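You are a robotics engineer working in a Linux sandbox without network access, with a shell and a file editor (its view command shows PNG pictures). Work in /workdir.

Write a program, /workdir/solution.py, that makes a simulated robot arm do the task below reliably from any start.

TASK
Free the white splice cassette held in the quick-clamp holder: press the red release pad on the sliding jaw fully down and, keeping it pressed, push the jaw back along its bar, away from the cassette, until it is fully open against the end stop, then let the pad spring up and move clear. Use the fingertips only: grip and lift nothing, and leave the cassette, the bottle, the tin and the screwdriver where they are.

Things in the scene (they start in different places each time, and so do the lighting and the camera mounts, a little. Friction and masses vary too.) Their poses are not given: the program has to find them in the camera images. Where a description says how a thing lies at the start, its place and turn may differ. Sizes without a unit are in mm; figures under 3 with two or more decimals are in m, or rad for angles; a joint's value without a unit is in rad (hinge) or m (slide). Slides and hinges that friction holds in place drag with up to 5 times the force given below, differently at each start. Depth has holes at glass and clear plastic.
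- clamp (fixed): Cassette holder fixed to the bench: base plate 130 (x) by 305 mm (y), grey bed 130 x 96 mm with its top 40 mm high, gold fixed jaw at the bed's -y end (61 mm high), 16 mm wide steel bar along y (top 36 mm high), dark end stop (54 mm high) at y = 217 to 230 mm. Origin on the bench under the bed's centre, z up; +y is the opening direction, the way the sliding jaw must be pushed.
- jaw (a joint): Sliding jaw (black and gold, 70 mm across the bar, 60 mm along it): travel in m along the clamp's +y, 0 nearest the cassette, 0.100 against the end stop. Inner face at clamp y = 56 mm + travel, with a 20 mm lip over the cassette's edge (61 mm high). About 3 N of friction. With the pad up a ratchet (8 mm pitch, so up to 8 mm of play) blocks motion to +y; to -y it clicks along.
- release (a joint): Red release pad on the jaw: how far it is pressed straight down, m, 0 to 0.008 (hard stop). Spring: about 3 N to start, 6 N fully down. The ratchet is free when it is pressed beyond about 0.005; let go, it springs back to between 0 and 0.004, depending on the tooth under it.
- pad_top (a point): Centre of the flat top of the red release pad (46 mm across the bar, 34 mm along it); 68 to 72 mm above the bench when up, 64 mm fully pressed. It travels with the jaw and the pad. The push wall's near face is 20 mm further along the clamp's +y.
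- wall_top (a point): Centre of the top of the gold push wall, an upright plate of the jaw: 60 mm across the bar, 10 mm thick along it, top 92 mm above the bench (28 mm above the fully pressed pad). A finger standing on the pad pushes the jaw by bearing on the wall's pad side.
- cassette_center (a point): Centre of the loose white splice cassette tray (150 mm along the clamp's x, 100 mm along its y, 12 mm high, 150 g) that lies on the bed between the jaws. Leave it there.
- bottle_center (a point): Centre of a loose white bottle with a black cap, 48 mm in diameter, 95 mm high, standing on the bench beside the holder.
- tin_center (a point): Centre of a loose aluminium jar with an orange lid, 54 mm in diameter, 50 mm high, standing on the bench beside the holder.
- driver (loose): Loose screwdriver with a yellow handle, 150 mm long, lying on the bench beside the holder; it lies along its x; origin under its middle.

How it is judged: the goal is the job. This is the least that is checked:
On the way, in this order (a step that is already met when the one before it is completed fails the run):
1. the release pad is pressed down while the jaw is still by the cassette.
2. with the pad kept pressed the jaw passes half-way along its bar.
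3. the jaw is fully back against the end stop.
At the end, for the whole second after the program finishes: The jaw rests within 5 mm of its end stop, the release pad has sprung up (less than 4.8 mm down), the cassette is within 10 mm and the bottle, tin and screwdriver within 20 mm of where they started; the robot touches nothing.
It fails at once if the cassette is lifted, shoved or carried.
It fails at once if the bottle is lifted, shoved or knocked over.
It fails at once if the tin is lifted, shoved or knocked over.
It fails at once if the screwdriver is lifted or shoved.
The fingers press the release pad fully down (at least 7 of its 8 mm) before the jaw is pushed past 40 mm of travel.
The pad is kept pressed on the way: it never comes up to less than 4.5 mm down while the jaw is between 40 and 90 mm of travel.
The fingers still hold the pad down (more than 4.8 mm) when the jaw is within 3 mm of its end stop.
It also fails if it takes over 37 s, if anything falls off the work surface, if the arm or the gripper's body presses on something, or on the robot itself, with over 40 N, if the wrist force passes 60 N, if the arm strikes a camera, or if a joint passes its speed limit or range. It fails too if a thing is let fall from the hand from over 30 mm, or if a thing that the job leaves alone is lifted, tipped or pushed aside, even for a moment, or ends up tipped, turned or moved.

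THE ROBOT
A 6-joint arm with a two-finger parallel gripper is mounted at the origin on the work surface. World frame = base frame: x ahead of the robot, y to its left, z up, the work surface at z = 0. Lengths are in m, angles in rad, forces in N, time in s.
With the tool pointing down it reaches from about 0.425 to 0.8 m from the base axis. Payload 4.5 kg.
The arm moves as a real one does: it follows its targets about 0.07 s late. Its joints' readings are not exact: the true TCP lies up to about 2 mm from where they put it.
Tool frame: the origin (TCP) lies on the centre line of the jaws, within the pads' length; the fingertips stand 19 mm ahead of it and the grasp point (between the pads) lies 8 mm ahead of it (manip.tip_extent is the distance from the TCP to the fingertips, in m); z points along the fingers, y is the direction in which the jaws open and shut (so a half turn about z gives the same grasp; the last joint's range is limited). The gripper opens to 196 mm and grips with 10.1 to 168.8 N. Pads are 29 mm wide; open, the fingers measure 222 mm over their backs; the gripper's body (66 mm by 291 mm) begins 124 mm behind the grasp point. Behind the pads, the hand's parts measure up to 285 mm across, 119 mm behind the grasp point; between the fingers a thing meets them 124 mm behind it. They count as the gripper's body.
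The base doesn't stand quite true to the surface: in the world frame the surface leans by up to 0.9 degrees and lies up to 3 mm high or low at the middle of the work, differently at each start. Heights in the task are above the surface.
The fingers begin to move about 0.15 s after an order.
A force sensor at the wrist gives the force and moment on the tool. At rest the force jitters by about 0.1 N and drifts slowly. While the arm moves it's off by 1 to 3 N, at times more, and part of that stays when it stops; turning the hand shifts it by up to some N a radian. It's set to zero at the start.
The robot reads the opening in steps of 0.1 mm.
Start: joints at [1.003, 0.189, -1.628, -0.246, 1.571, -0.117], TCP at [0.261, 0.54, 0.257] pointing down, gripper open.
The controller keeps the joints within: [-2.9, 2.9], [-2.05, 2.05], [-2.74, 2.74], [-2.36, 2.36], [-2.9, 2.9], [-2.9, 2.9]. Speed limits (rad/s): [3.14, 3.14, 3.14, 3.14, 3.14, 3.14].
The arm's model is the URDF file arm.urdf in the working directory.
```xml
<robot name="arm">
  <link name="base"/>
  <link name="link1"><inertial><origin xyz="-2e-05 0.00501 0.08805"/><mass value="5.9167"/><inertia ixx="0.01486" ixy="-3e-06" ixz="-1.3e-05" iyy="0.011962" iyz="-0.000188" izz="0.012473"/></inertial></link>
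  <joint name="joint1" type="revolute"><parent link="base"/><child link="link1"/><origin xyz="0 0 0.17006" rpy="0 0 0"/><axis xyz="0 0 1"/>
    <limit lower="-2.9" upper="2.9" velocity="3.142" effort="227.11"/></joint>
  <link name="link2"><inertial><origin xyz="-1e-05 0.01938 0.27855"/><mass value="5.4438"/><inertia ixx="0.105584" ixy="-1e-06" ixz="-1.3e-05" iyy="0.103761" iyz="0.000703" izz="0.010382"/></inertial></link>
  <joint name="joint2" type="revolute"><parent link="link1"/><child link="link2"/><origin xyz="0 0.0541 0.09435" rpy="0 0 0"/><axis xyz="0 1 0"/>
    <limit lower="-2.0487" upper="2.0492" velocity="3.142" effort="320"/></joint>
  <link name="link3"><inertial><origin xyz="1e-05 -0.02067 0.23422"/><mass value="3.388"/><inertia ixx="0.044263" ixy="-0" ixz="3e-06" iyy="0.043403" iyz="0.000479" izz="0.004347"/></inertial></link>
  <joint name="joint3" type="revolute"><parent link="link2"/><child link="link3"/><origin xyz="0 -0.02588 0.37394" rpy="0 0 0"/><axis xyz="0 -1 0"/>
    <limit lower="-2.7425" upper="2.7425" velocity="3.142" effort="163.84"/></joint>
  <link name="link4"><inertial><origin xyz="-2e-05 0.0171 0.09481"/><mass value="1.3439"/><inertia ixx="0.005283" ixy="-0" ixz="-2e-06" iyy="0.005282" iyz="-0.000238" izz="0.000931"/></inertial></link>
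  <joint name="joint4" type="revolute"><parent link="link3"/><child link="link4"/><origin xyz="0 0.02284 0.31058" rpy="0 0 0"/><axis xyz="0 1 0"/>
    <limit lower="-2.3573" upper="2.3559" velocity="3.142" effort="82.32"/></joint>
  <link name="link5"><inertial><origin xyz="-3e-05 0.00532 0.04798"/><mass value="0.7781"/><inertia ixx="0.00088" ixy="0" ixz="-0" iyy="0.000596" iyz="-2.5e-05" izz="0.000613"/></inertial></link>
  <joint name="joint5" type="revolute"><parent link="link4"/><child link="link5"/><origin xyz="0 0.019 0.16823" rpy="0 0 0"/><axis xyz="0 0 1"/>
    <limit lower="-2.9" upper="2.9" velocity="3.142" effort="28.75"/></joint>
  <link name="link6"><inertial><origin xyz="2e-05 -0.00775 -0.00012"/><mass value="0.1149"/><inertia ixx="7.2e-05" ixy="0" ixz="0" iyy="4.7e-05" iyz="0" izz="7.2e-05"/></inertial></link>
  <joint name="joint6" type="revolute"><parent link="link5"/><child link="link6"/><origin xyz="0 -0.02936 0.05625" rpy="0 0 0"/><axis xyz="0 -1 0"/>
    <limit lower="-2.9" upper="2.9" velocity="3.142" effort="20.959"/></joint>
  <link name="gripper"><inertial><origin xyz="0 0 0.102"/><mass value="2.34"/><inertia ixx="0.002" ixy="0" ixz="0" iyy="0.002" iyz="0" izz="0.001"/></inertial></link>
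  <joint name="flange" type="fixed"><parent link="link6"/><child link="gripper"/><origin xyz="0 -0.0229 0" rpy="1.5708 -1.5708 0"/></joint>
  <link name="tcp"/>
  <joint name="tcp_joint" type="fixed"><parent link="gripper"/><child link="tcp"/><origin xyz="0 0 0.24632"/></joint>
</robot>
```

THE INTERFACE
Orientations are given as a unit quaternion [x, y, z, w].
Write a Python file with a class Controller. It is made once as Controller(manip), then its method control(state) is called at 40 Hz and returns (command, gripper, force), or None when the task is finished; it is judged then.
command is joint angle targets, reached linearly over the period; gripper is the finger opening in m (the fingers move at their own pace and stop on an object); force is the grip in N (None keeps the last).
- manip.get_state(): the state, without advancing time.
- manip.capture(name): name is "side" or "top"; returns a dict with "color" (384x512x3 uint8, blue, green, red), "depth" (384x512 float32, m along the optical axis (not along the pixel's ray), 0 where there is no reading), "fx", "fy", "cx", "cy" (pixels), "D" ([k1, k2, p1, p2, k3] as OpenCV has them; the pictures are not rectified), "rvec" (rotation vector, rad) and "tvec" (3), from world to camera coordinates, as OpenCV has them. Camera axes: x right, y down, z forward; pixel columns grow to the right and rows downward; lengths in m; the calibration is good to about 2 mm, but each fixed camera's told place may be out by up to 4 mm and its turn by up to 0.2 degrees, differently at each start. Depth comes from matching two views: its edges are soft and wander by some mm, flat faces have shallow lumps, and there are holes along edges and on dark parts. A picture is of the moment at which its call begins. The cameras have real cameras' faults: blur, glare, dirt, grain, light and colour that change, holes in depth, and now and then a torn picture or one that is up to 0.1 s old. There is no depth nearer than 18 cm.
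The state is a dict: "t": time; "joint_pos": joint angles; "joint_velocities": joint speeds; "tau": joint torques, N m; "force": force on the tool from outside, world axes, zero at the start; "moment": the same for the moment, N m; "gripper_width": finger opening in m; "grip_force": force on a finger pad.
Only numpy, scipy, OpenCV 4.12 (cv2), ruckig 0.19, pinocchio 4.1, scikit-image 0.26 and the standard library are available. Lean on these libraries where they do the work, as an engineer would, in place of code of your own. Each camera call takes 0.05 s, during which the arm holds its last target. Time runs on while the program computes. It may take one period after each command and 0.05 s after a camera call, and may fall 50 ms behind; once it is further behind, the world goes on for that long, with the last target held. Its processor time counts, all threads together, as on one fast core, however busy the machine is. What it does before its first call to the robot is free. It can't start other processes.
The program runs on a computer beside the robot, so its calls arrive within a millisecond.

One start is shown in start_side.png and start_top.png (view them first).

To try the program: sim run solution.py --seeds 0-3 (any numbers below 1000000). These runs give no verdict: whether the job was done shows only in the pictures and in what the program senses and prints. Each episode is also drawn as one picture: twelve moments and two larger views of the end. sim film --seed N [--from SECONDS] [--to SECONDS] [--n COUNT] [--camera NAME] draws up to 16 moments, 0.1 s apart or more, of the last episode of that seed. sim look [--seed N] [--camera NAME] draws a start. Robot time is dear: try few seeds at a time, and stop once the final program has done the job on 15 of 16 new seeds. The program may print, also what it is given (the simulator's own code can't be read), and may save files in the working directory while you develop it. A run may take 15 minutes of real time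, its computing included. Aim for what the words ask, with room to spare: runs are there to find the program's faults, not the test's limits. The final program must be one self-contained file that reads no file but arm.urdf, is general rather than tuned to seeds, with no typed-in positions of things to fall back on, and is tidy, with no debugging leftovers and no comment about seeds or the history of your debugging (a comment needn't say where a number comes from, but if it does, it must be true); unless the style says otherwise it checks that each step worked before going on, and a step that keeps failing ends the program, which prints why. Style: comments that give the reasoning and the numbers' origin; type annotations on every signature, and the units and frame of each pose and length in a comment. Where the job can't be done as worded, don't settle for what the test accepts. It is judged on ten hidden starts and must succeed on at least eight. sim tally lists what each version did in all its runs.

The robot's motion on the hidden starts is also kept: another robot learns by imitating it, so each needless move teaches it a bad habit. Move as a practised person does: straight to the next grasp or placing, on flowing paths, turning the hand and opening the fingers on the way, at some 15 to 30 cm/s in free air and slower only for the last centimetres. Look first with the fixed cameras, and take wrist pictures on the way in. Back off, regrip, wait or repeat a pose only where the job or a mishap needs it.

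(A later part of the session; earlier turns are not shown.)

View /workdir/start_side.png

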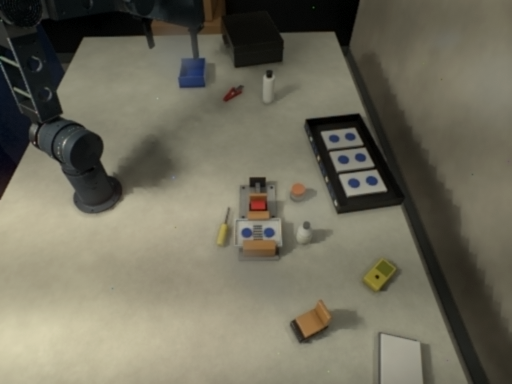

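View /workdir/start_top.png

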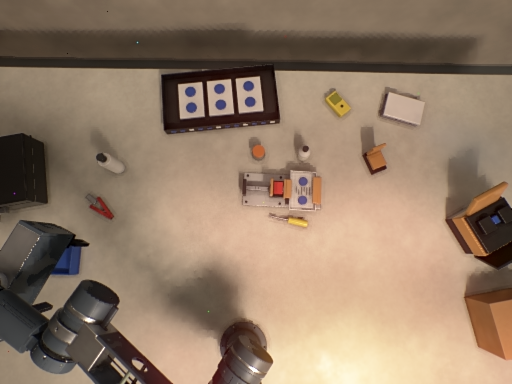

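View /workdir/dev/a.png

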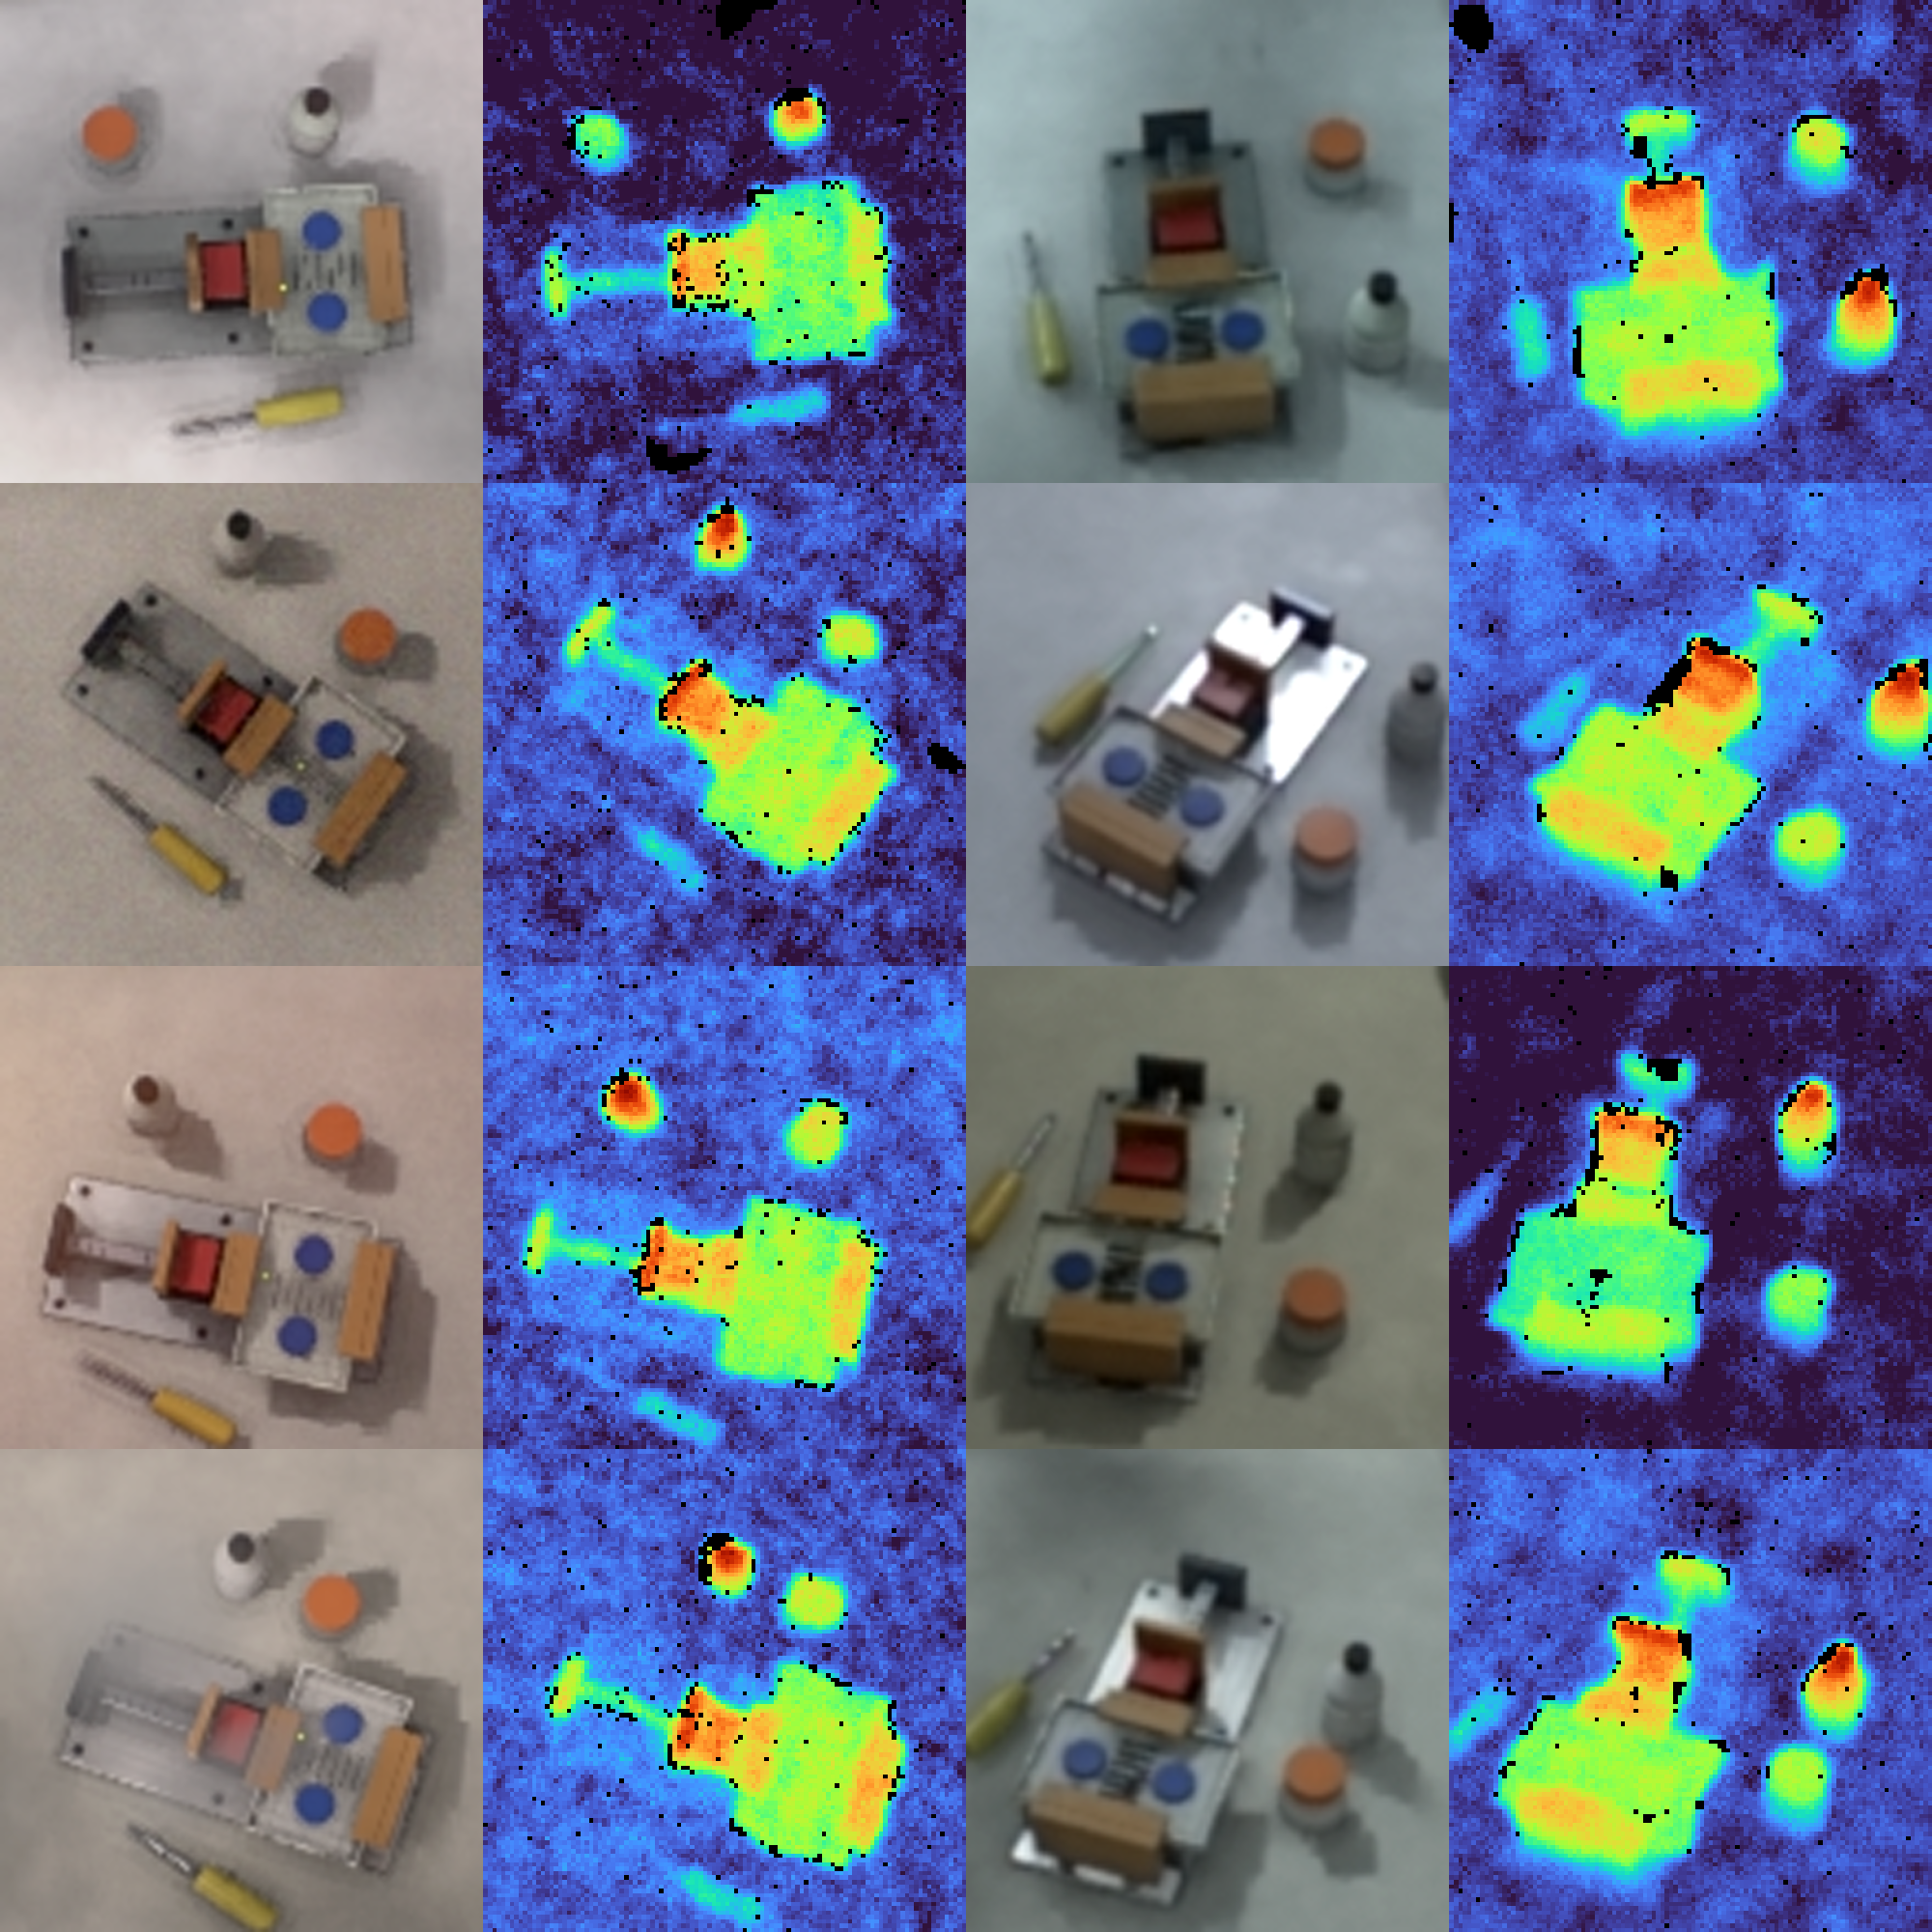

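```bash
cd /workdir; sim look --seed 0 --camera x; sim look --seed 0; ls pics; python3 - <<'E'
import pinocchio as pin,numpy as np
m=pin.buildModelFromUrdf('arm.urdf');d=m.createData()
q=np.array([1.003, 0.189, -1.628, -0.246, 1.571, -0.117]);pin.framesForwardKinematics(m,d,q);print(d.oMf[m.getFrameId('tcp')])
print(pin.computeFrameJacobian(m,d,q,m.getFrameId('tcp'),pin.LOCAL_WORLD_ALIGNED).round(2))
E
```

```text
picture: /workdir/pics/look_2.png
look_2.png
  R =
    0.435686     0.900099 -0.000284551
    0.900099    -0.435686 -6.05836e-05
-0.000178506 -0.000229729           -1
  p = 0.261335 0.540096  0.25737

[[-0.54 -0.    0.2  -0.16 -0.25  0.  ]
 [ 0.26 -0.01  0.32 -0.25  0.16  0.  ]
 [ 0.   -0.6   0.53 -0.22  0.   -0.  ]
 [ 0.   -0.84  0.84 -0.84  0.54 -0.  ]
 [ 0.    0.54 -0.54  0.54  0.84 -0.  ]
 [ 1.    0.   -0.    0.   -0.   -1.  ]]
refused: cameras: side, top
```

View /workdir/pics/look_2.png

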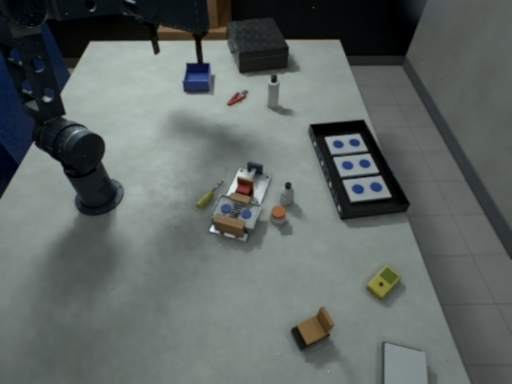

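```bash
cd /workdir; cat > dev/per.py <<'E'
import pickle,glob,numpy as np,cv2,time
def K(c): return np.array([[c['fx'],0,c['cx']],[0,c['fy'],c['cy']],[0,0,1]])
class View:
    def __init__(s,cs):
        c=cs[0]; s.c=c
        s.R=cv2.Rodrigues(np.array(c['rvec']))[0]; s.o=-s.R.T@np.array(c['tvec']).ravel()
        s.color=np.median([c['color'] for c in cs],0).astype(np.float32)
        s.depth=np.median([c['depth'] for c in cs],0)
        v,u=np.mgrid[:384,:512]
        s.rays=s.ray(u,v)
        P=s.o+s.rays*s.depth[...,None]
        r=np.hypot(P[...,0],P[...,1])
        m=(s.depth>0)&(r>.3)&(r<.85)&(abs(P[...,2])<.025)
        Q=P[m][::7];A=np.c_[Q[:,:2],np.ones(len(Q))];k=np.ones(len(Q),bool)
        for t in (.012,.008,.006):
            pl=np.linalg.lstsq(A[k],Q[k,2],rcond=None)[0];k=abs(A@pl-Q[:,2])<t
        s.pl=pl
        s.h=P[...,2]-P[...,:2]@pl[:2]-pl[2]
        s.P=s.o+s.rays*((s.h-s.o[2])/s.rays[...,2])[...,None]
    def ray(s,u,v):
        n=cv2.undistortPoints(np.stack([u,v],-1).reshape(-1,1,2).astype(np.float32),K(s.c),np.array(s.c['D'])).reshape(u.shape+(2,))
        return np.dstack([n,np.ones(u.shape)])@s.R
    def proj(s,P):
        return cv2.projectPoints(P.reshape(-1,3),np.array(s.c['rvec']),np.array(s.c['tvec']),K(s.c),np.array(s.c['D']))[0].reshape(P.shape[:-1]+(2,))
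# halfw,y0,y1,z0,z1,moving
B=np.array([[65,-72,233,0,6,0],[65,-48,48,6,40,0],[8,48,217,24,36,0],[30,217,230,6,54,0],[48,-68,-38,6,61,0],[75,-50,50,40,52,0],
 [35,56,116,20,58,1],[35,36,62,53,61,1],[23,69,103,58,70,1],[30,106,116,58,92,1]],float)/1000
def coarse(views):
    g=.005;n=340
    S=np.zeros((n,n),np.float32);W=S.copy()
    for v in views:
        P=v.P[(v.depth>0)&(v.h<.15)&(v.h>-.03)]
        ij=np.floor(P[:,:2]/g+n/2).astype(int);k=((ij>=0)&(ij<n)).all(1)
        idx=ij[k,1]*n+ij[k,0]
        S+=np.bincount(idx,P[k,2],n*n).reshape(n,n);W+=np.bincount(idx,None,n*n).reshape(n,n)
    H=cv2.GaussianBlur(S,(0,0),.7)/(cv2.GaussianBlur(W,(0,0),.7)+1e-3)
    r=40;y,x=np.mgrid[-r:r+1,-r:r+1]*g
    best=[]
    for a in np.radians(np.arange(0,360,5)):
        X=np.cos(a)*x+np.sin(a)*y;Y=-np.sin(a)*x+np.cos(a)*y+.08
        T=np.zeros(x.shape,np.float32)
        for b in B: T=np.maximum(T,np.float32(b[4])*((abs(X)<b[0])&(Y>b[1])&(Y<b[2])))
        sc=cv2.matchTemplate(H,T,cv2.TM_CCOEFF_NORMED)
        _,m,_,l=cv2.minMaxLoc(sc)
        p=(np.array(l)+r+.5-n/2)*g-.08*np.array([-np.sin(a),np.cos(a)])
        best.append((m,*p,a))
    best.sort(reverse=True)
    return np.array(best[0][1:]),best
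def load():
    out=[]
    for f in sorted(glob.glob('/workdir/dev/cap_*.pkl')):
        d=pickle.load(open(f,'rb'))
        out.append([View([c for n,c in d['caps'] if n==k]) for k in('top','side')])
    return out
def world(p,L):
    c,s=np.cos(p[2]),np.sin(p[2])
    return np.stack([p[0]+c*L[...,0]-s*L[...,1],p[1]+s*L[...,0]+c*L[...,1],L[...,2]],-1)
if __name__=='__main__':
    ims=[]
    for vs in load():
        t=time.process_time();p,b=coarse(vs);print(p.round(3),np.round(b[0][0],2),[round(x[0],2) for x in b if np.hypot(x[1]-p[0],x[2]-p[1])>.05][:1],time.process_time()-t,[(v.pl[:2].round(4),round(v.pl@[.56,0,1],4)) for v in vs])
        y,x=np.mgrid[250:-100:-.5,-100:100:.5]/1000
        uv=vs[0].proj(world(p,np.dstack([x,y,x*0+.061]))).astype(np.float32)
        im=cv2.remap(vs[0].color,uv[...,0],uv[...,1],cv2.INTER_CUBIC).clip(0,255).astype(np.uint8)
        for k in range(0,700,100): cv2.line(im,(0,k),(30,k),(0,255,0))
        ims.append(im)
    cv2.imwrite('dev/a.png',np.vstack([np.hstack(ims[:4]),np.hstack(ims[4:8])]))
E
python3 dev/per.py
```

View /workdir/dev/a.png

```text
[-0.342 -0.612  1.571] 1.0 [1.0] 0.26196069500000085 [(array([-0.0143,  0.0036]), np.float64(-0.0073)), (array([-0.0146, -0.0009]), np.float64(-0.0022))]
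[-0.346 -0.649  0.873] 1.0 [1.0] 0.23228361600000014 [(array([0.0055, 0.0107]), np.float64(-0.0008)), (array([0.0067, 0.0117]), np.float64(0.0011))]
[-0.342 -0.53   1.92 ] 1.0 [1.0] 0.21876854899999998 [(array([0.0151, 0.0022]), np.float64(0.0009)), (array([0.0148, 0.0008]), np.float64(-0.01))]
[-0.317 -0.597  2.182] 1.0 [1.0] 0.2137501470000025 [(array([-0.0004,  0.0098]), np.float64(0.0015)), (array([-0.0035,  0.0103]), np.float64(-0.0008))]
[-0.324 -0.656  1.396] 1.0 [1.0] 0.229049026000002 [(array([-0.0103, -0.0003]), np.float64(-0.0026)), (array([-0.0082,  0.0025]), np.float64(0.0049))]
[-0.369 -0.641  1.396] 1.0 [1.0] 0.2536362029999992 [(array([-0.01  , -0.0031]), np.float64(-0.0022)), (array([-0.0106, -0.0006]), np.float64(0.0071))]
[-0.356 -0.581  2.356] 1.0 [1.0] 0.3730409510000001 [(array([-0.0004,  0.0144]), np.float64(0.0006)), (array([0.0009, 0.0158]), np.float64(0.005))]
[-0.369 -0.611  1.396] 1.0 [1.0] 0.25241510600000083 [(array([0.0096, 0.0114]), np.float64(0.0034)), (array([0.0073, 0.0123]), np.float64(0.0041))]
```

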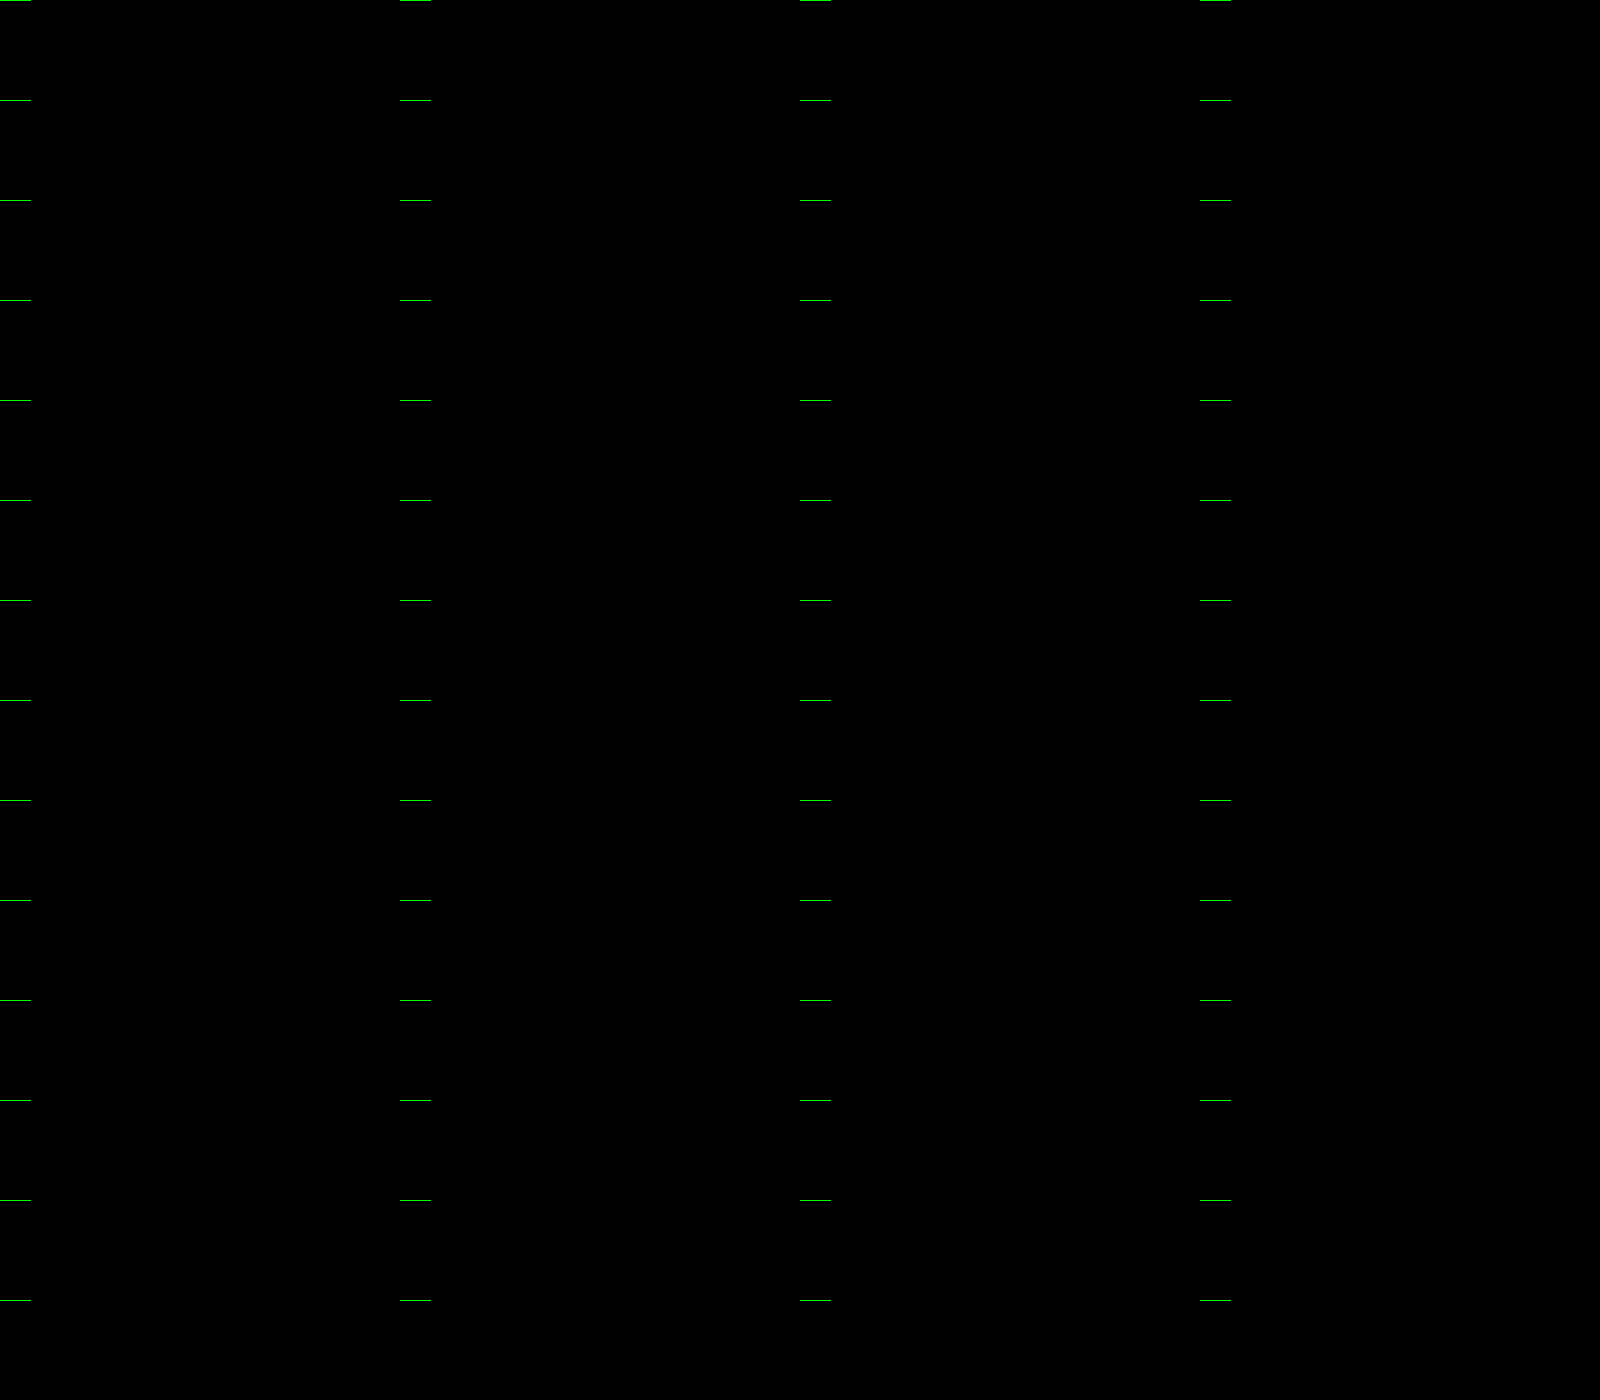

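```bash
cd /workdir; python3 - <<'E'
s=open('dev/per.py').read()
s=s.replace("        sc=cv2.matchTemplate(H,T,cv2.TM_CCOEFF_NORMED)\n","""        M=(abs(X)<.09)&(Y>-.09)&(Y<.25)
        T=((T-T[M].mean())*M).astype(np.float32);T/=(T*T).sum()
        sc=cv2.matchTemplate(np.clip(H,0,.07),T,cv2.TM_CCORR)
""")
open('dev/per.py','w').write(s)
E
python3 dev/per.py
```

View /workdir/dev/a.png

```text
[ 0.544 -0.112  0.087] 0.72 [] 0.2971226230000008 [(array([-0.0143,  0.0036]), np.float64(-0.0073)), (array([-0.0146, -0.0009]), np.float64(-0.0022))]
[ 0.522 -0.093  5.672] 0.73 [] 0.17997630600000036 [(array([0.0055, 0.0107]), np.float64(-0.0008)), (array([0.0067, 0.0117]), np.float64(0.0011))]
[ 0.494 -0.091  6.109] 0.72 [] 0.16290264400000076 [(array([0.0151, 0.0022]), np.float64(0.0009)), (array([0.0148, 0.0008]), np.float64(-0.01))]
[ 0.495 -0.108  5.934] 0.73 [] 0.1863164649999991 [(array([-0.0004,  0.0098]), np.float64(0.0015)), (array([-0.0035,  0.0103]), np.float64(-0.0008))]
[ 0.462 -0.055  6.021] 0.73 [] 0.17058735200000008 [(array([-0.0103, -0.0003]), np.float64(-0.0026)), (array([-0.0082,  0.0025]), np.float64(0.0049))]
[ 0.547 -0.125  6.021] 0.72 [] 0.22966721200000073 [(array([-0.01  , -0.0031]), np.float64(-0.0022)), (array([-0.0106, -0.0006]), np.float64(0.0071))]
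[0.563 0.005 0.262] 0.73 [] 0.2956566160000005 [(array([-0.0004,  0.0144]), np.float64(0.0006)), (array([0.0009, 0.0158]), np.float64(0.005))]
[0.582 0.027 0.   ] 0.72 [] 0.23077761599999924 [(array([0.0096, 0.0114]), np.float64(0.0034)), (array([0.0073, 0.0123]), np.float64(0.0041))]
```

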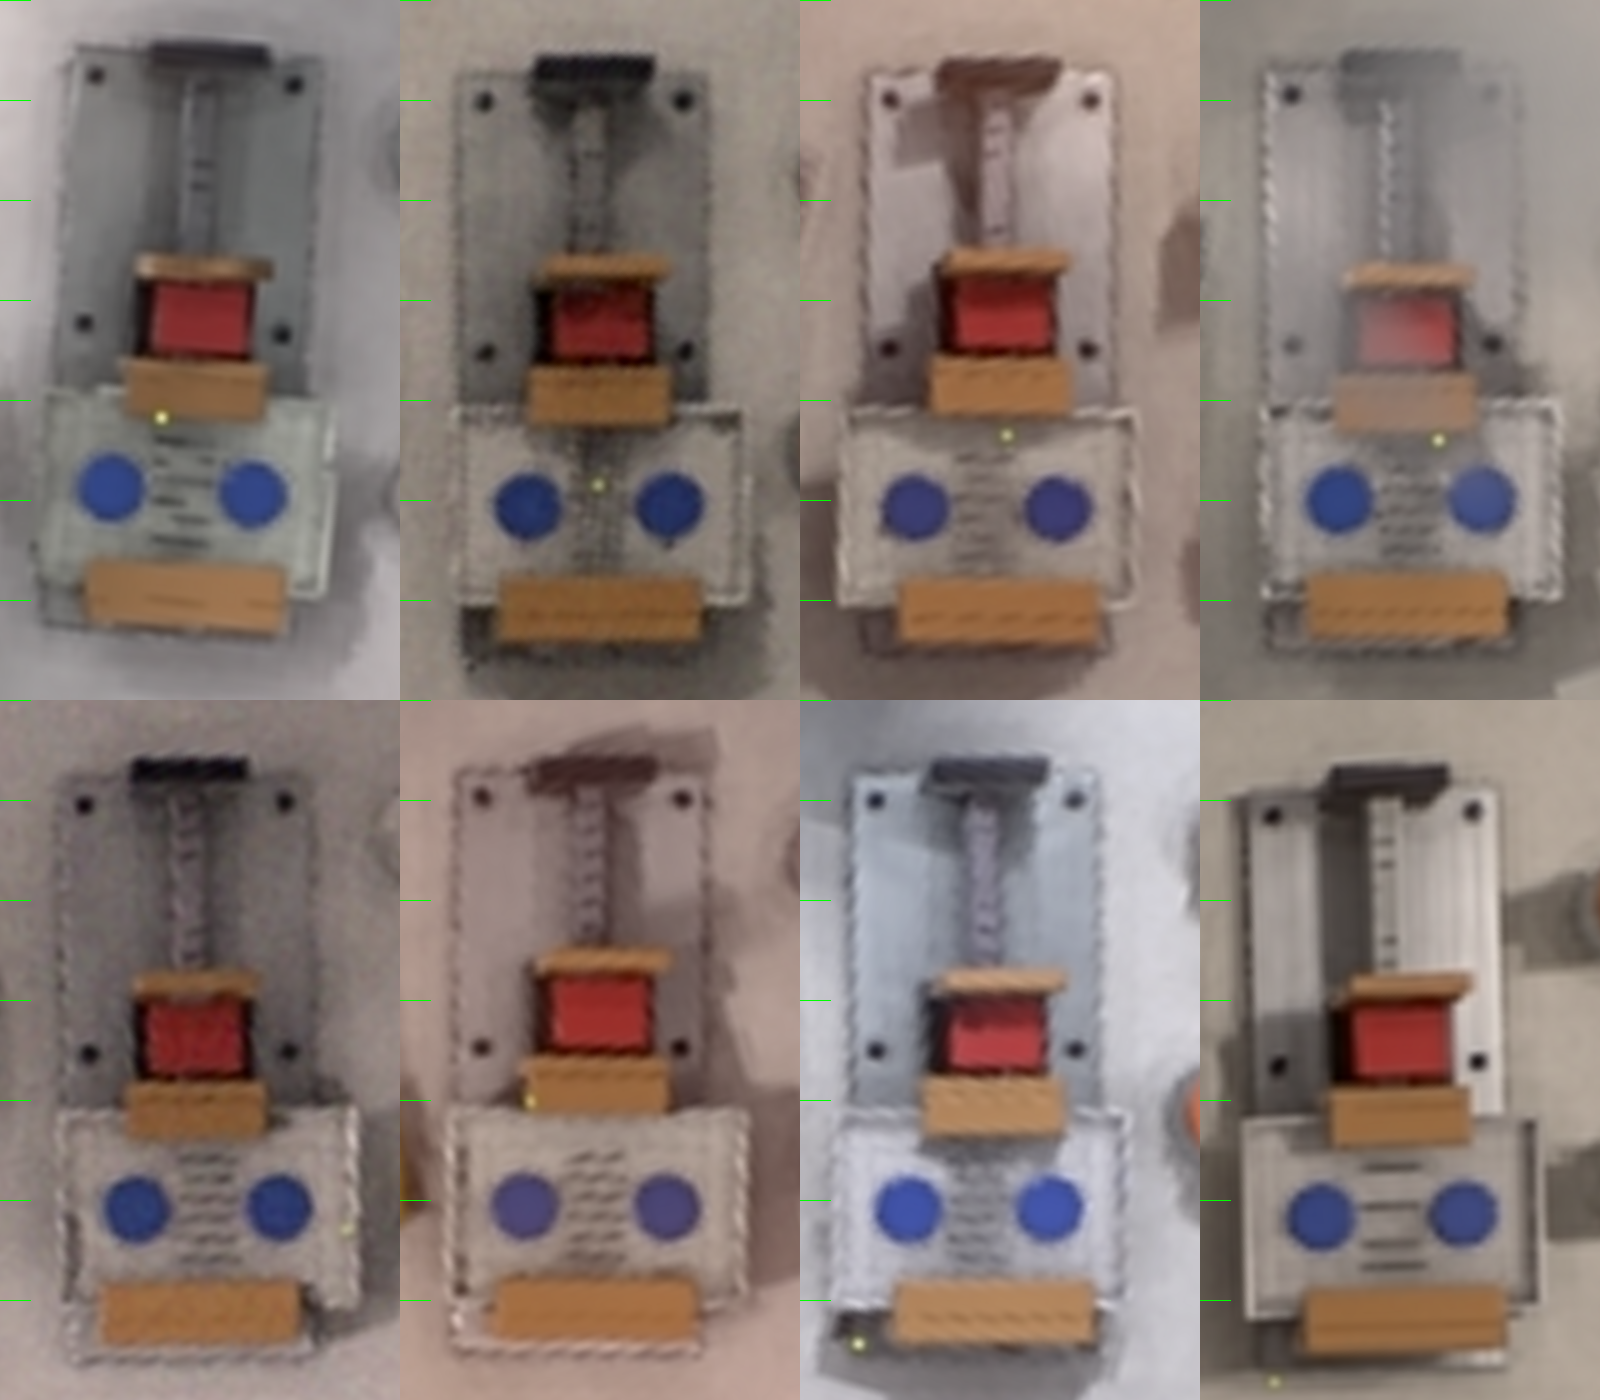

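```bash
cd /workdir; cat > dev/fit.py <<'E'
import sys; sys.path.insert(0,'dev')
from per import *
B=np.array([[2000,-2000,2000,-10,0,0],[65,-72,233,0,6,0],[65,-48,48,6,40,0],[8,48,217,24,36,0],[75,-50,50,40,52,0],[30,217,230,6,54,0],[50,-70,-38,6,61,0],
 [30,66,116,20,58,1],[35,36,66,53,61,1],[23,69,103,58,70,1],[30,106,116,58,92,1]],float)/1000
SS=2
def cast(o,d,p,B):
    c,s=np.cos(p[2]),np.sin(p[2]);R=np.array([[c,-s,0],[s,c,0],[0,0,1]])
    o=(o-[p[0],p[1],0])@R; inv=(1/(R.T@d)).astype(np.float32)
    best=np.full(d.shape[1],np.inf,np.float32);lab=np.zeros(d.shape[1],int)
    for i,b in enumerate(B):
        lo=(np.array([-b[0],b[1]+b[5]*p[3],b[3]])-o).astype(np.float32);hi=(np.array([b[0],b[2]+b[5]*p[3],b[4]])-o).astype(np.float32)
        a=lo[:,None]*inv;e=hi[:,None]*inv
        n=np.minimum(a,e);t=n.max(0);k=np.flatnonzero((t<np.maximum(a,e).min(0))&(t<best))
        best[k]=t[k];lab[k]=3*i+n[:,k].argmax(0)
    return lab
def feat(c,mode):
    if mode=='rgb': return c/c.mean()
    g=c.mean(2,keepdims=True)
    f=(c-g)/(g+.3*c.mean())
    return np.dstack([f[...,0],f[...,2],g[...,0]/c.mean()*float(mode)])
class Fit:
    def __init__(s,v,p,mode):
        L=np.array([[x,y,z] for x in(-.06,.06) for y in(-.08,.24) for z in(.02,.08)])
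        uv=v.proj(world(p,L));u0,v0=np.floor(uv.min(0)).astype(int);u1,v1=np.ceil(uv.max(0)).astype(int)
        s.raw=v.color[v0:v1,u0:u1]; s.img=feat(s.raw,mode);s.h,s.w=s.img.shape[:2]
        vv,uu=np.mgrid[:s.h*SS,:s.w*SS]
        s.d=v.ray(u0+(uu+.5)/SS-.5+((vv%2)-.5)/4,v0+(vv+.5)/SS-.5-((uu%2)-.5)/4).reshape(-1,3).T;s.o=v.o
    def lab(s,p,B): return cast(s.o,s.d,p,B).reshape(s.h*SS,s.w*SS)
    def blur(s,a,sig): return cv2.GaussianBlur(cv2.resize(a,(s.w,s.h),interpolation=cv2.INTER_AREA),(0,0),sig)
    def run(s,p,B,its=(1.5,1.5,.7,.7,0,0)):
        p=p.copy()
        for ex in its:
            sig=np.hypot(.6,ex);img=cv2.GaussianBlur(s.img,(0,0),ex) if ex else s.img
            l=s.lab(p,B);m=s.blur((l>=15).astype(np.float32),sig+.5)>.05
            A=s.blur(np.eye(3*len(B),dtype=np.float32)[l],sig)[m].astype(float);y=img[m]
            C=np.linalg.solve(A.T@A+1e-2*np.eye(A.shape[1]),A.T@y+1e-2*y.mean(0))
            r=y-A@C;e=(r*r).sum(1);w=1/(1+e/(4*np.median(e)))
            J=[]
            for k,h in enumerate((.001,.001,.01,.001)):
                dp=np.eye(4)[k]*h
                J.append(s.blur((C[s.lab(p+dp,B)]-C[s.lab(p-dp,B)]).astype(np.float32),sig)[m]/(2*h))
            sw=np.sqrt(w)[:,None];Aw=A*sw
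            Pm=np.linalg.solve(Aw.T@Aw+1e-2*np.eye(A.shape[1]),Aw.T)
            J=np.stack([(j*sw-Aw@(Pm@(j*sw))).ravel() for j in J],1)
            p+=np.linalg.lstsq(J,(r*sw).ravel(),rcond=None)[0]
        s.C=C;s.m=m;s.cost=np.sqrt(e.mean()/y.var(0).sum())
        return p
if __name__=='__main__':
  D=load();P=[np.r_[coarse(vs)[0],.005] for vs in D]
  for mode in('rgb','0','0.2'):
    ims=[];print(mode)
    for vs,p in zip(D,P):
        t=time.process_time();F=[Fit(v,p,mode) for v in vs];R=[f.run(p,B) for f in F]
        d=R[0]-R[1];print((R[0]*[1e3,1e3,57.3,1e3]).round(1),(d*[1e3,1e3,57.3,1e3]).round(1),[round(f.cost,2) for f in F],round(time.process_time()-t,2))
        row=[]
        for f,r in zip(F,R):
            l=f.lab(r,B);A=f.blur(np.eye(33,dtype=np.float32)[l],.6).reshape(-1,33);C=np.linalg.lstsq(A,f.raw.reshape(-1,3),rcond=1e-3)[0]
            for a in(f.raw,(A@C).reshape(f.raw.shape)):
                z=np.zeros((100,100,3));a=a[:100,:100];z[:a.shape[0],:a.shape[1]]=a;row.append(cv2.resize(z,(250,250),interpolation=cv2.INTER_CUBIC))
        ims.append(np.hstack(row))
  cv2.imwrite('dev/a.png',np.hstack([np.vstack(ims[:4]),np.vstack(ims[4:8])]).clip(0,255))
E
OMP_NUM_THREADS=1 OPENBLAS_NUM_THREADS=1 python3 dev/fit.py
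```

View /workdir/dev/a.png

```text
rgb
[ 539.2 -111.3    3.    15.8] [-4.3  5.1  0.8 -3.5] [np.float64(0.46), np.float64(0.44)] 0.42
[521.3 -92.3 325.5   5.2] [ -0.3   3.5  -0.4 -29.1] [np.float64(0.63), np.float64(0.49)] 0.79
[491.1 -87.  349.9   5. ] [-3.8  6.6  0.3  0. ] [np.float64(0.58), np.float64(0.47)] 0.4
[ 495.8 -108.1  338.9   16.6] [-0.2  3.7 -2.2 19. ] [np.float64(0.7), np.float64(0.53)] 0.5
[459.  -58.4 345.8   5.3] [-4.4 -3.2  0.   0.3] [np.float64(0.39), np.float64(0.33)] 0.44
[ 548.7 -121.5  344.7    5. ] [  0.8   4.   -0.7 -64.2] [np.float64(0.49), np.float64(0.4)] 0.44
[5.599e+02 5.000e-01 1.550e+01 1.420e+01] [-1.8 -0.5 -0.4 -3.3] [np.float64(0.56), np.float64(0.49)] 0.44
[579.6  20.8   0.8   3.7] [-1.3 -2.3 -0.2 -7.4] [np.float64(0.59), np.float64(0.34)] 0.36
0
[ 539.  -107.3    2.6  -31. ] [ -4.3  10.6   0.6 -36. ] [np.float64(0.21), np.float64(0.28)] 0.38
[521.3 -93.3 325.5 -34.1] [ -1.6  -0.2   0.5 -39.1] [np.float64(0.24), np.float64(0.38)] 0.56
[492.5 -90.8 350.3   7. ] [-2.8  3.1  1.4 -1.7] [np.float64(0.31), np.float64(0.33)] 0.46
[ 499.3 -108.3  339.8    9.8] [ 2.7  2.4 -0.8  7.5] [np.float64(0.27), np.float64(0.35)] 0.6
[460.4 -57.3 346.2 -12.7] [ -2.5  -4.3   1.  -28.1] [np.float64(0.25), np.float64(0.28)] 0.52
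[ 545.7 -122.5  345.4    4.2] [ -1.9   1.1   0.8 -25.8] [np.float64(0.31), np.float64(0.31)] 0.49
[561.1   1.6  15.5   9.6] [ 0.9 -0.6 -0.5  9. ] [np.float64(0.21), np.float64(0.36)] 0.44
[582.1  21.    1.7  26.5] [ 1.4 -2.3  0.3 21.5] [np.float64(0.2), np.float64(0.32)] 0.31
0.2
[ 539.1 -107.5    2.6    1.7] [-4.2 10.4  0.7 -3.3] [np.float64(0.24), np.float64(0.29)] 0.42
[521.4 -93.2 325.5   6.9] [ -1.1   2.5  -0.6 -19.2] [np.float64(0.3), np.float64(0.43)] 0.62
[491.9 -89.9 350.1   9.9] [-3.2  4.2  0.7  4.9] [np.float64(0.34), np.float64(0.35)] 0.39
[ 499.1 -108.2  339.8    1.1] [  2.    3.6  -1.1 -16.3] [np.float64(0.32), np.float64(0.39)] 0.49
[460.3 -57.5 346.3   5. ] [-3.  -3.9  0.8 -0.3] [np.float64(0.27), np.float64(0.29)] 0.44
[ 545.7 -121.9  345.2    3.6] [ -2.1   1.5   0.4 -44.8] [np.float64(0.33), np.float64(0.31)] 0.41
[560.7   1.5  15.4   8.2] [ 0.2  0.1 -0.5  3.2] [np.float64(0.26), np.float64(0.39)] 0.46
[582.   20.6   1.8 -15.2] [  1.1  -2.5   0.6 -20.2] [np.float64(0.27), np.float64(0.33)] 0.33
[ WARN:0@30.164] global loadsave.cpp:1063 imwrite_ Unsupported depth image for selected encoder is fallbacked to CV_8U.
```

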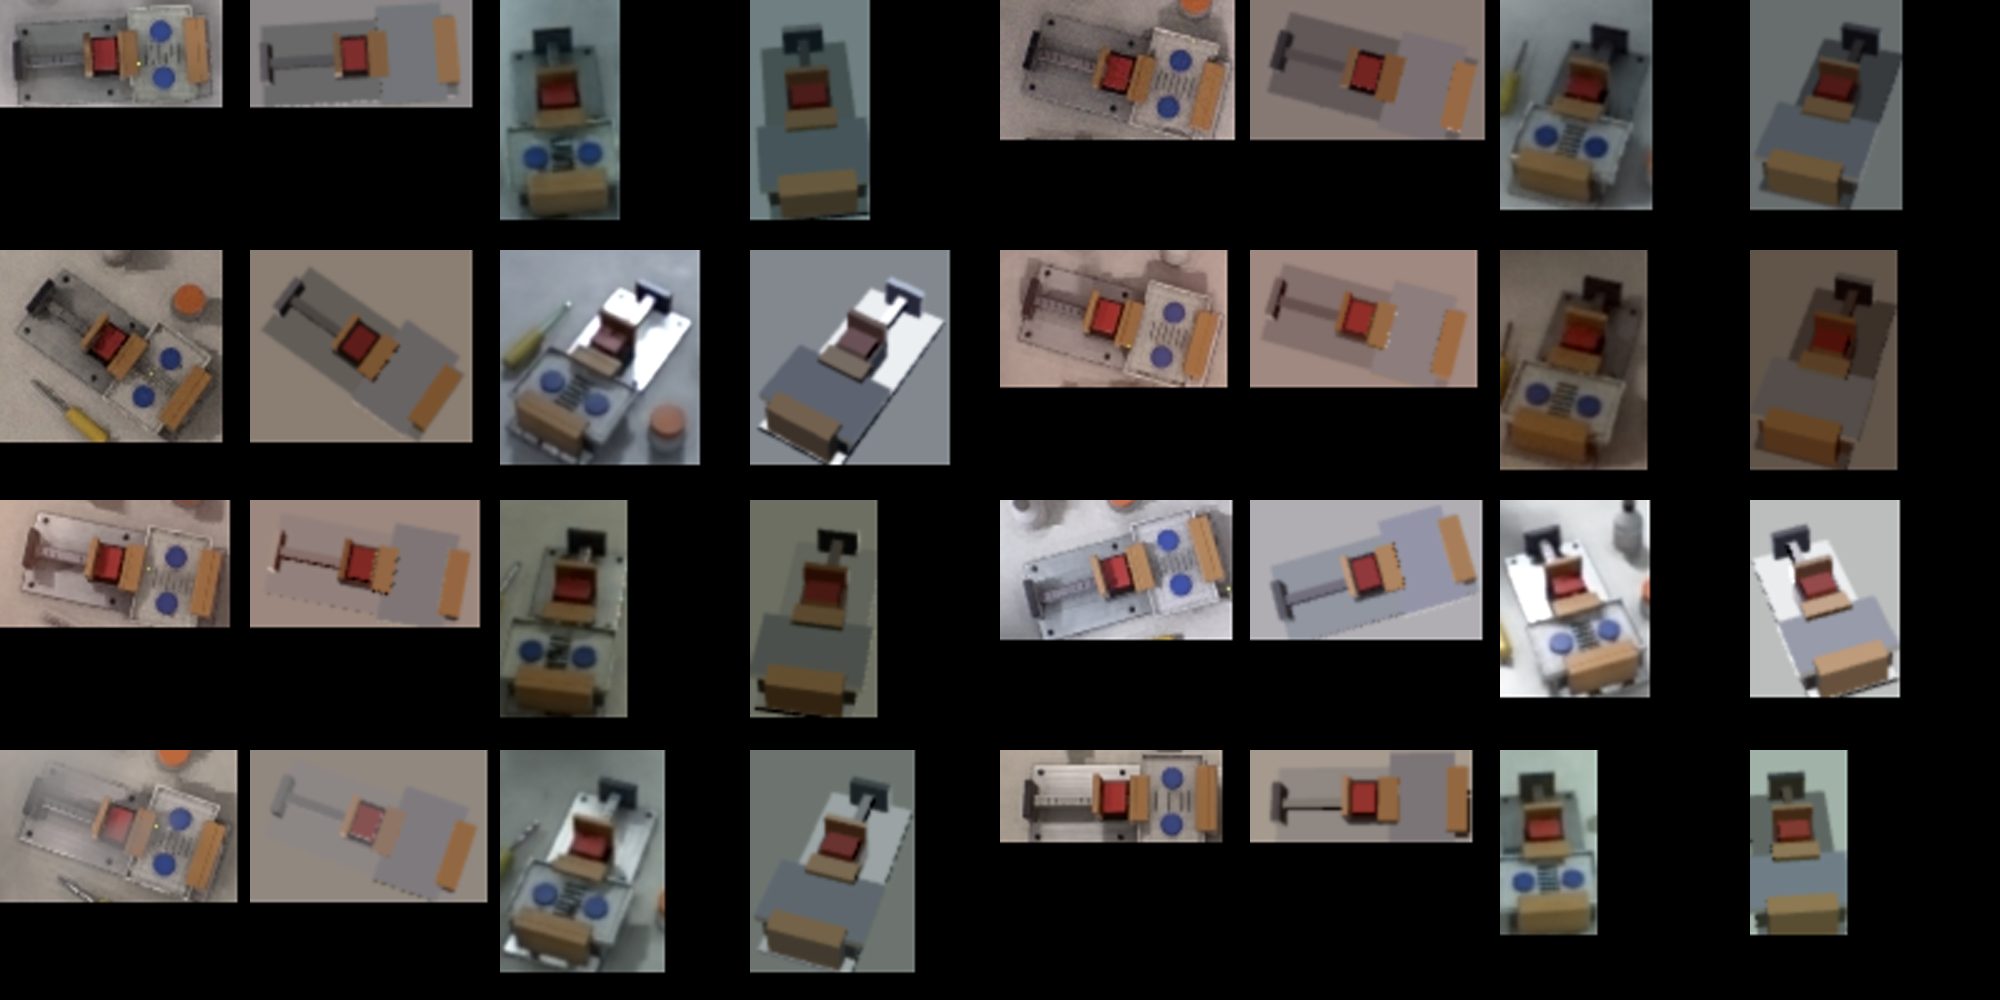

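```bash
cd /workdir; sed -i 's/b\[5\]\*p\[3\]/(b[5]>0)*p[3]/g; s/^import sys;/import sys; import numpy as np; np.set_printoptions(suppress=True,legacy="1.25");/' dev/fit.py
export OMP_NUM_THREADS=1 OPENBLAS_NUM_THREADS=1; python3 dev/fit.py
cat > dev/dims.py <<'E'
from fit import *
D=load();P=[np.r_[coarse(vs)[0],.005] for vs in D]
F=[Fit(v,p,'0.4') for vs,p in zip(D,P) for v in vs];P=[p for p in P for _ in(0,1)]
free=[(1,4),(5,0),(6,0),(6,1),(6,2),(7,0),(7,4),(7,3),(8,0),(8,2),(8,3),(4,4),(9,4)]
def cost(f,p,B):
    A=f.blur(np.eye(33,dtype=np.float32)[f.lab(p,B)],.6)[f.m].astype(float);y=f.img[f.m]
    C=np.linalg.solve(A.T@A+1e-1*np.eye(33),A.T@y+1e-1*y.mean(0));return np.log(((y-A@C)**2).sum())
for it in range(3):
    P=[f.run(p,B) for f,p in zip(F,P)]
    for ij in free:
        cs=[];ds=np.array([-2,-1,0,1,2])/1000
        for d in ds:
            b=B.copy();b[ij]+=d;cs.append(sum(cost(f,p,b) for f,p in zip(F,P)))
        B[ij]+=ds[np.argmin(cs)]
    print((B*1000).round().astype(int).tolist(),min(cs))
for a,b in zip(P[::2],P[1::2]): print((a*[1e3,1e3,57.3,1e3]).round(1),((a-b)*[1e3,1e3,57.3,1e3]).round(1))
E
python3 dev/dims.py
```

```text
rgb
[ 539.9 -112.9    3.     4.5] [ -4.1   2.7   1.  -12.5] [0.41, 0.45] 0.45
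[521.5 -91.4 325.5  -0.4] [-0.5  4.7 -0.5 -3.8] [0.61, 0.48] 0.63
[491.7 -88.8 350.1   3.7] [-2.6  5.6  0.5 -1.6] [0.58, 0.44] 0.66
[ 496.5 -105.4  339.2    1. ] [ 0.   4.7 -1.9  3.5] [0.71, 0.51] 0.57
[458.8 -56.4 345.3  -3.8] [-4.8 -1.7 -0.5 -3.1] [0.39, 0.33] 0.49
[ 546.3 -124.5  344.8    6.3] [-0.9  2.6 -0.4 -4.1] [0.43, 0.34] 0.64
[559.3   4.5  15.   -4.1] [-2.6  2.9 -0.9 -3.6] [0.55, 0.49] 0.53
[580.1  19.9   0.6  10.8] [-0.6 -3.9 -0.4 11.9] [0.66, 0.33] 0.45
0
[ 539.1 -106.8    2.8   -1. ] [-4.2 11.1  0.8 -1.2] [0.2, 0.28] 0.56
[521.  -94.1 325.5   2.9] [-1.9 -1.   0.5  3.3] [0.24, 0.38] 0.78
[491.9 -93.2 350.1   7.9] [-3.   1.4  1.1  2.8] [0.22, 0.32] 0.56
[ 498.5 -107.8  339.8    2.2] [ 1.3 -0.4 -0.   8.3] [0.3, 0.33] 0.54
[459.8 -56.4 345.8  -0.7] [-3.5 -4.6  0.9  2.1] [0.27, 0.28] 0.67
[ 545.3 -124.3  345.1    7.7] [-2.1  0.1  0.3 -0.4] [0.23, 0.3] 0.69
[561.5   2.3  15.5   0.2] [ 1.4 -0.8 -0.6  1.4] [0.25, 0.36] 0.76
[582.4  21.    1.8   5.4] [ 1.5 -4.   0.3  7.2] [0.27, 0.32] 0.41
0.2
[ 539.1 -107.     2.6   -0.8] [-4.2 10.6  0.8  0.2] [0.24, 0.29] 0.59
[521.  -93.9 325.5   2.3] [-1.3  1.9 -0.4 -0. ] [0.29, 0.43] 0.83
[491.8 -92.9 350.1   7.4] [-3.3  2.   0.5  2.4] [0.27, 0.34] 0.63
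[ 498.8 -107.8  339.5    2.7] [ 1.4  1.2 -1.2  6.7] [0.34, 0.38] 0.66
[460.  -56.5 345.9  -1.6] [-3.5 -4.   0.5  0.5] [0.27, 0.28] 0.56
[ 545.2 -124.3  345.1    7.5] [-2.1  0.7  0.1 -1.2] [0.25, 0.3] 0.54
[560.9   2.3  15.4  -0.9] [ 0.6  0.5 -0.5 -0.2] [0.27, 0.39] 0.53
[581.7  20.3   1.4   3.6] [ 0.7 -3.9  0.   4.6] [0.3, 0.33] 0.4
[[2000, -2000, 2000, -10, 0, 0], [65, -72, 233, 0, 7, 0], [65, -48, 48, 6, 40, 0], [8, 48, 217, 24, 36, 0], [75, -50, 50, 40, 50, 0], [29, 217, 230, 6, 54, 0], [50, -69, -39, 6, 61, 0], [28, 66, 116, 18, 57, 1], [35, 36, 65, 51, 61, 1], [23, 69, 103, 58, 72, 1], [30, 106, 116, 58, 92, 1]] 30.93392012619206
[[2000, -2000, 2000, -10, 0, 0], [65, -72, 233, 0, 7, 0], [65, -48, 48, 6, 40, 0], [8, 48, 217, 24, 36, 0], [75, -50, 50, 40, 49, 0], [29, 217, 230, 6, 54, 0], [50, -69, -39, 6, 61, 0], [28, 66, 116, 16, 56, 1], [35, 36, 65, 49, 61, 1], [23, 69, 103, 58, 72, 1], [30, 106, 116, 58, 92, 1]] 29.530306480297927
[[2000, -2000, 2000, -10, 0, 0], [65, -72, 233, 0, 7, 0], [65, -48, 48, 6, 40, 0], [8, 48, 217, 24, 36, 0], [75, -50, 50, 40, 48, 0], [29, 217, 230, 6, 54, 0], [50, -69, -39, 6, 61, 0], [28, 66, 116, 14, 56, 1], [35, 36, 65, 47, 61, 1], [23, 69, 103, 58, 71, 1], [30, 106, 116, 58, 92, 1]] 29.67997897378645
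[ 539.5 -107.1    2.7   -1.1] [-3.5  9.8  0.9  0.7]
[521.  -94.  325.6   2.4] [-0.7  2.3 -0.5  0.5]
[491.9 -91.8 350.    6.4] [-3.1  4.6  0.5 -1.4]
[ 499.6 -107.7  339.8   -3. ] [ 2.4  2.6 -1.4 -0.8]
[460.2 -56.7 346.1  -2.3] [-3.2 -4.6  0.4 -0.4]
[ 545.6 -124.8  344.9    8.6] [-1.5  0.2 -0.4 -0.6]
[560.5   2.3  15.4  -2. ] [ 0.2  1.9 -0.1 -3.1]
[582.2  20.6   2.   -1.6] [ 1.4 -3.1  1.1 -0.5]
[ WARN:0@31.398] global loadsave.cpp:1063 imwrite_ Unsupported depth image for selected encoder is fallbacked to CV_8U.
```

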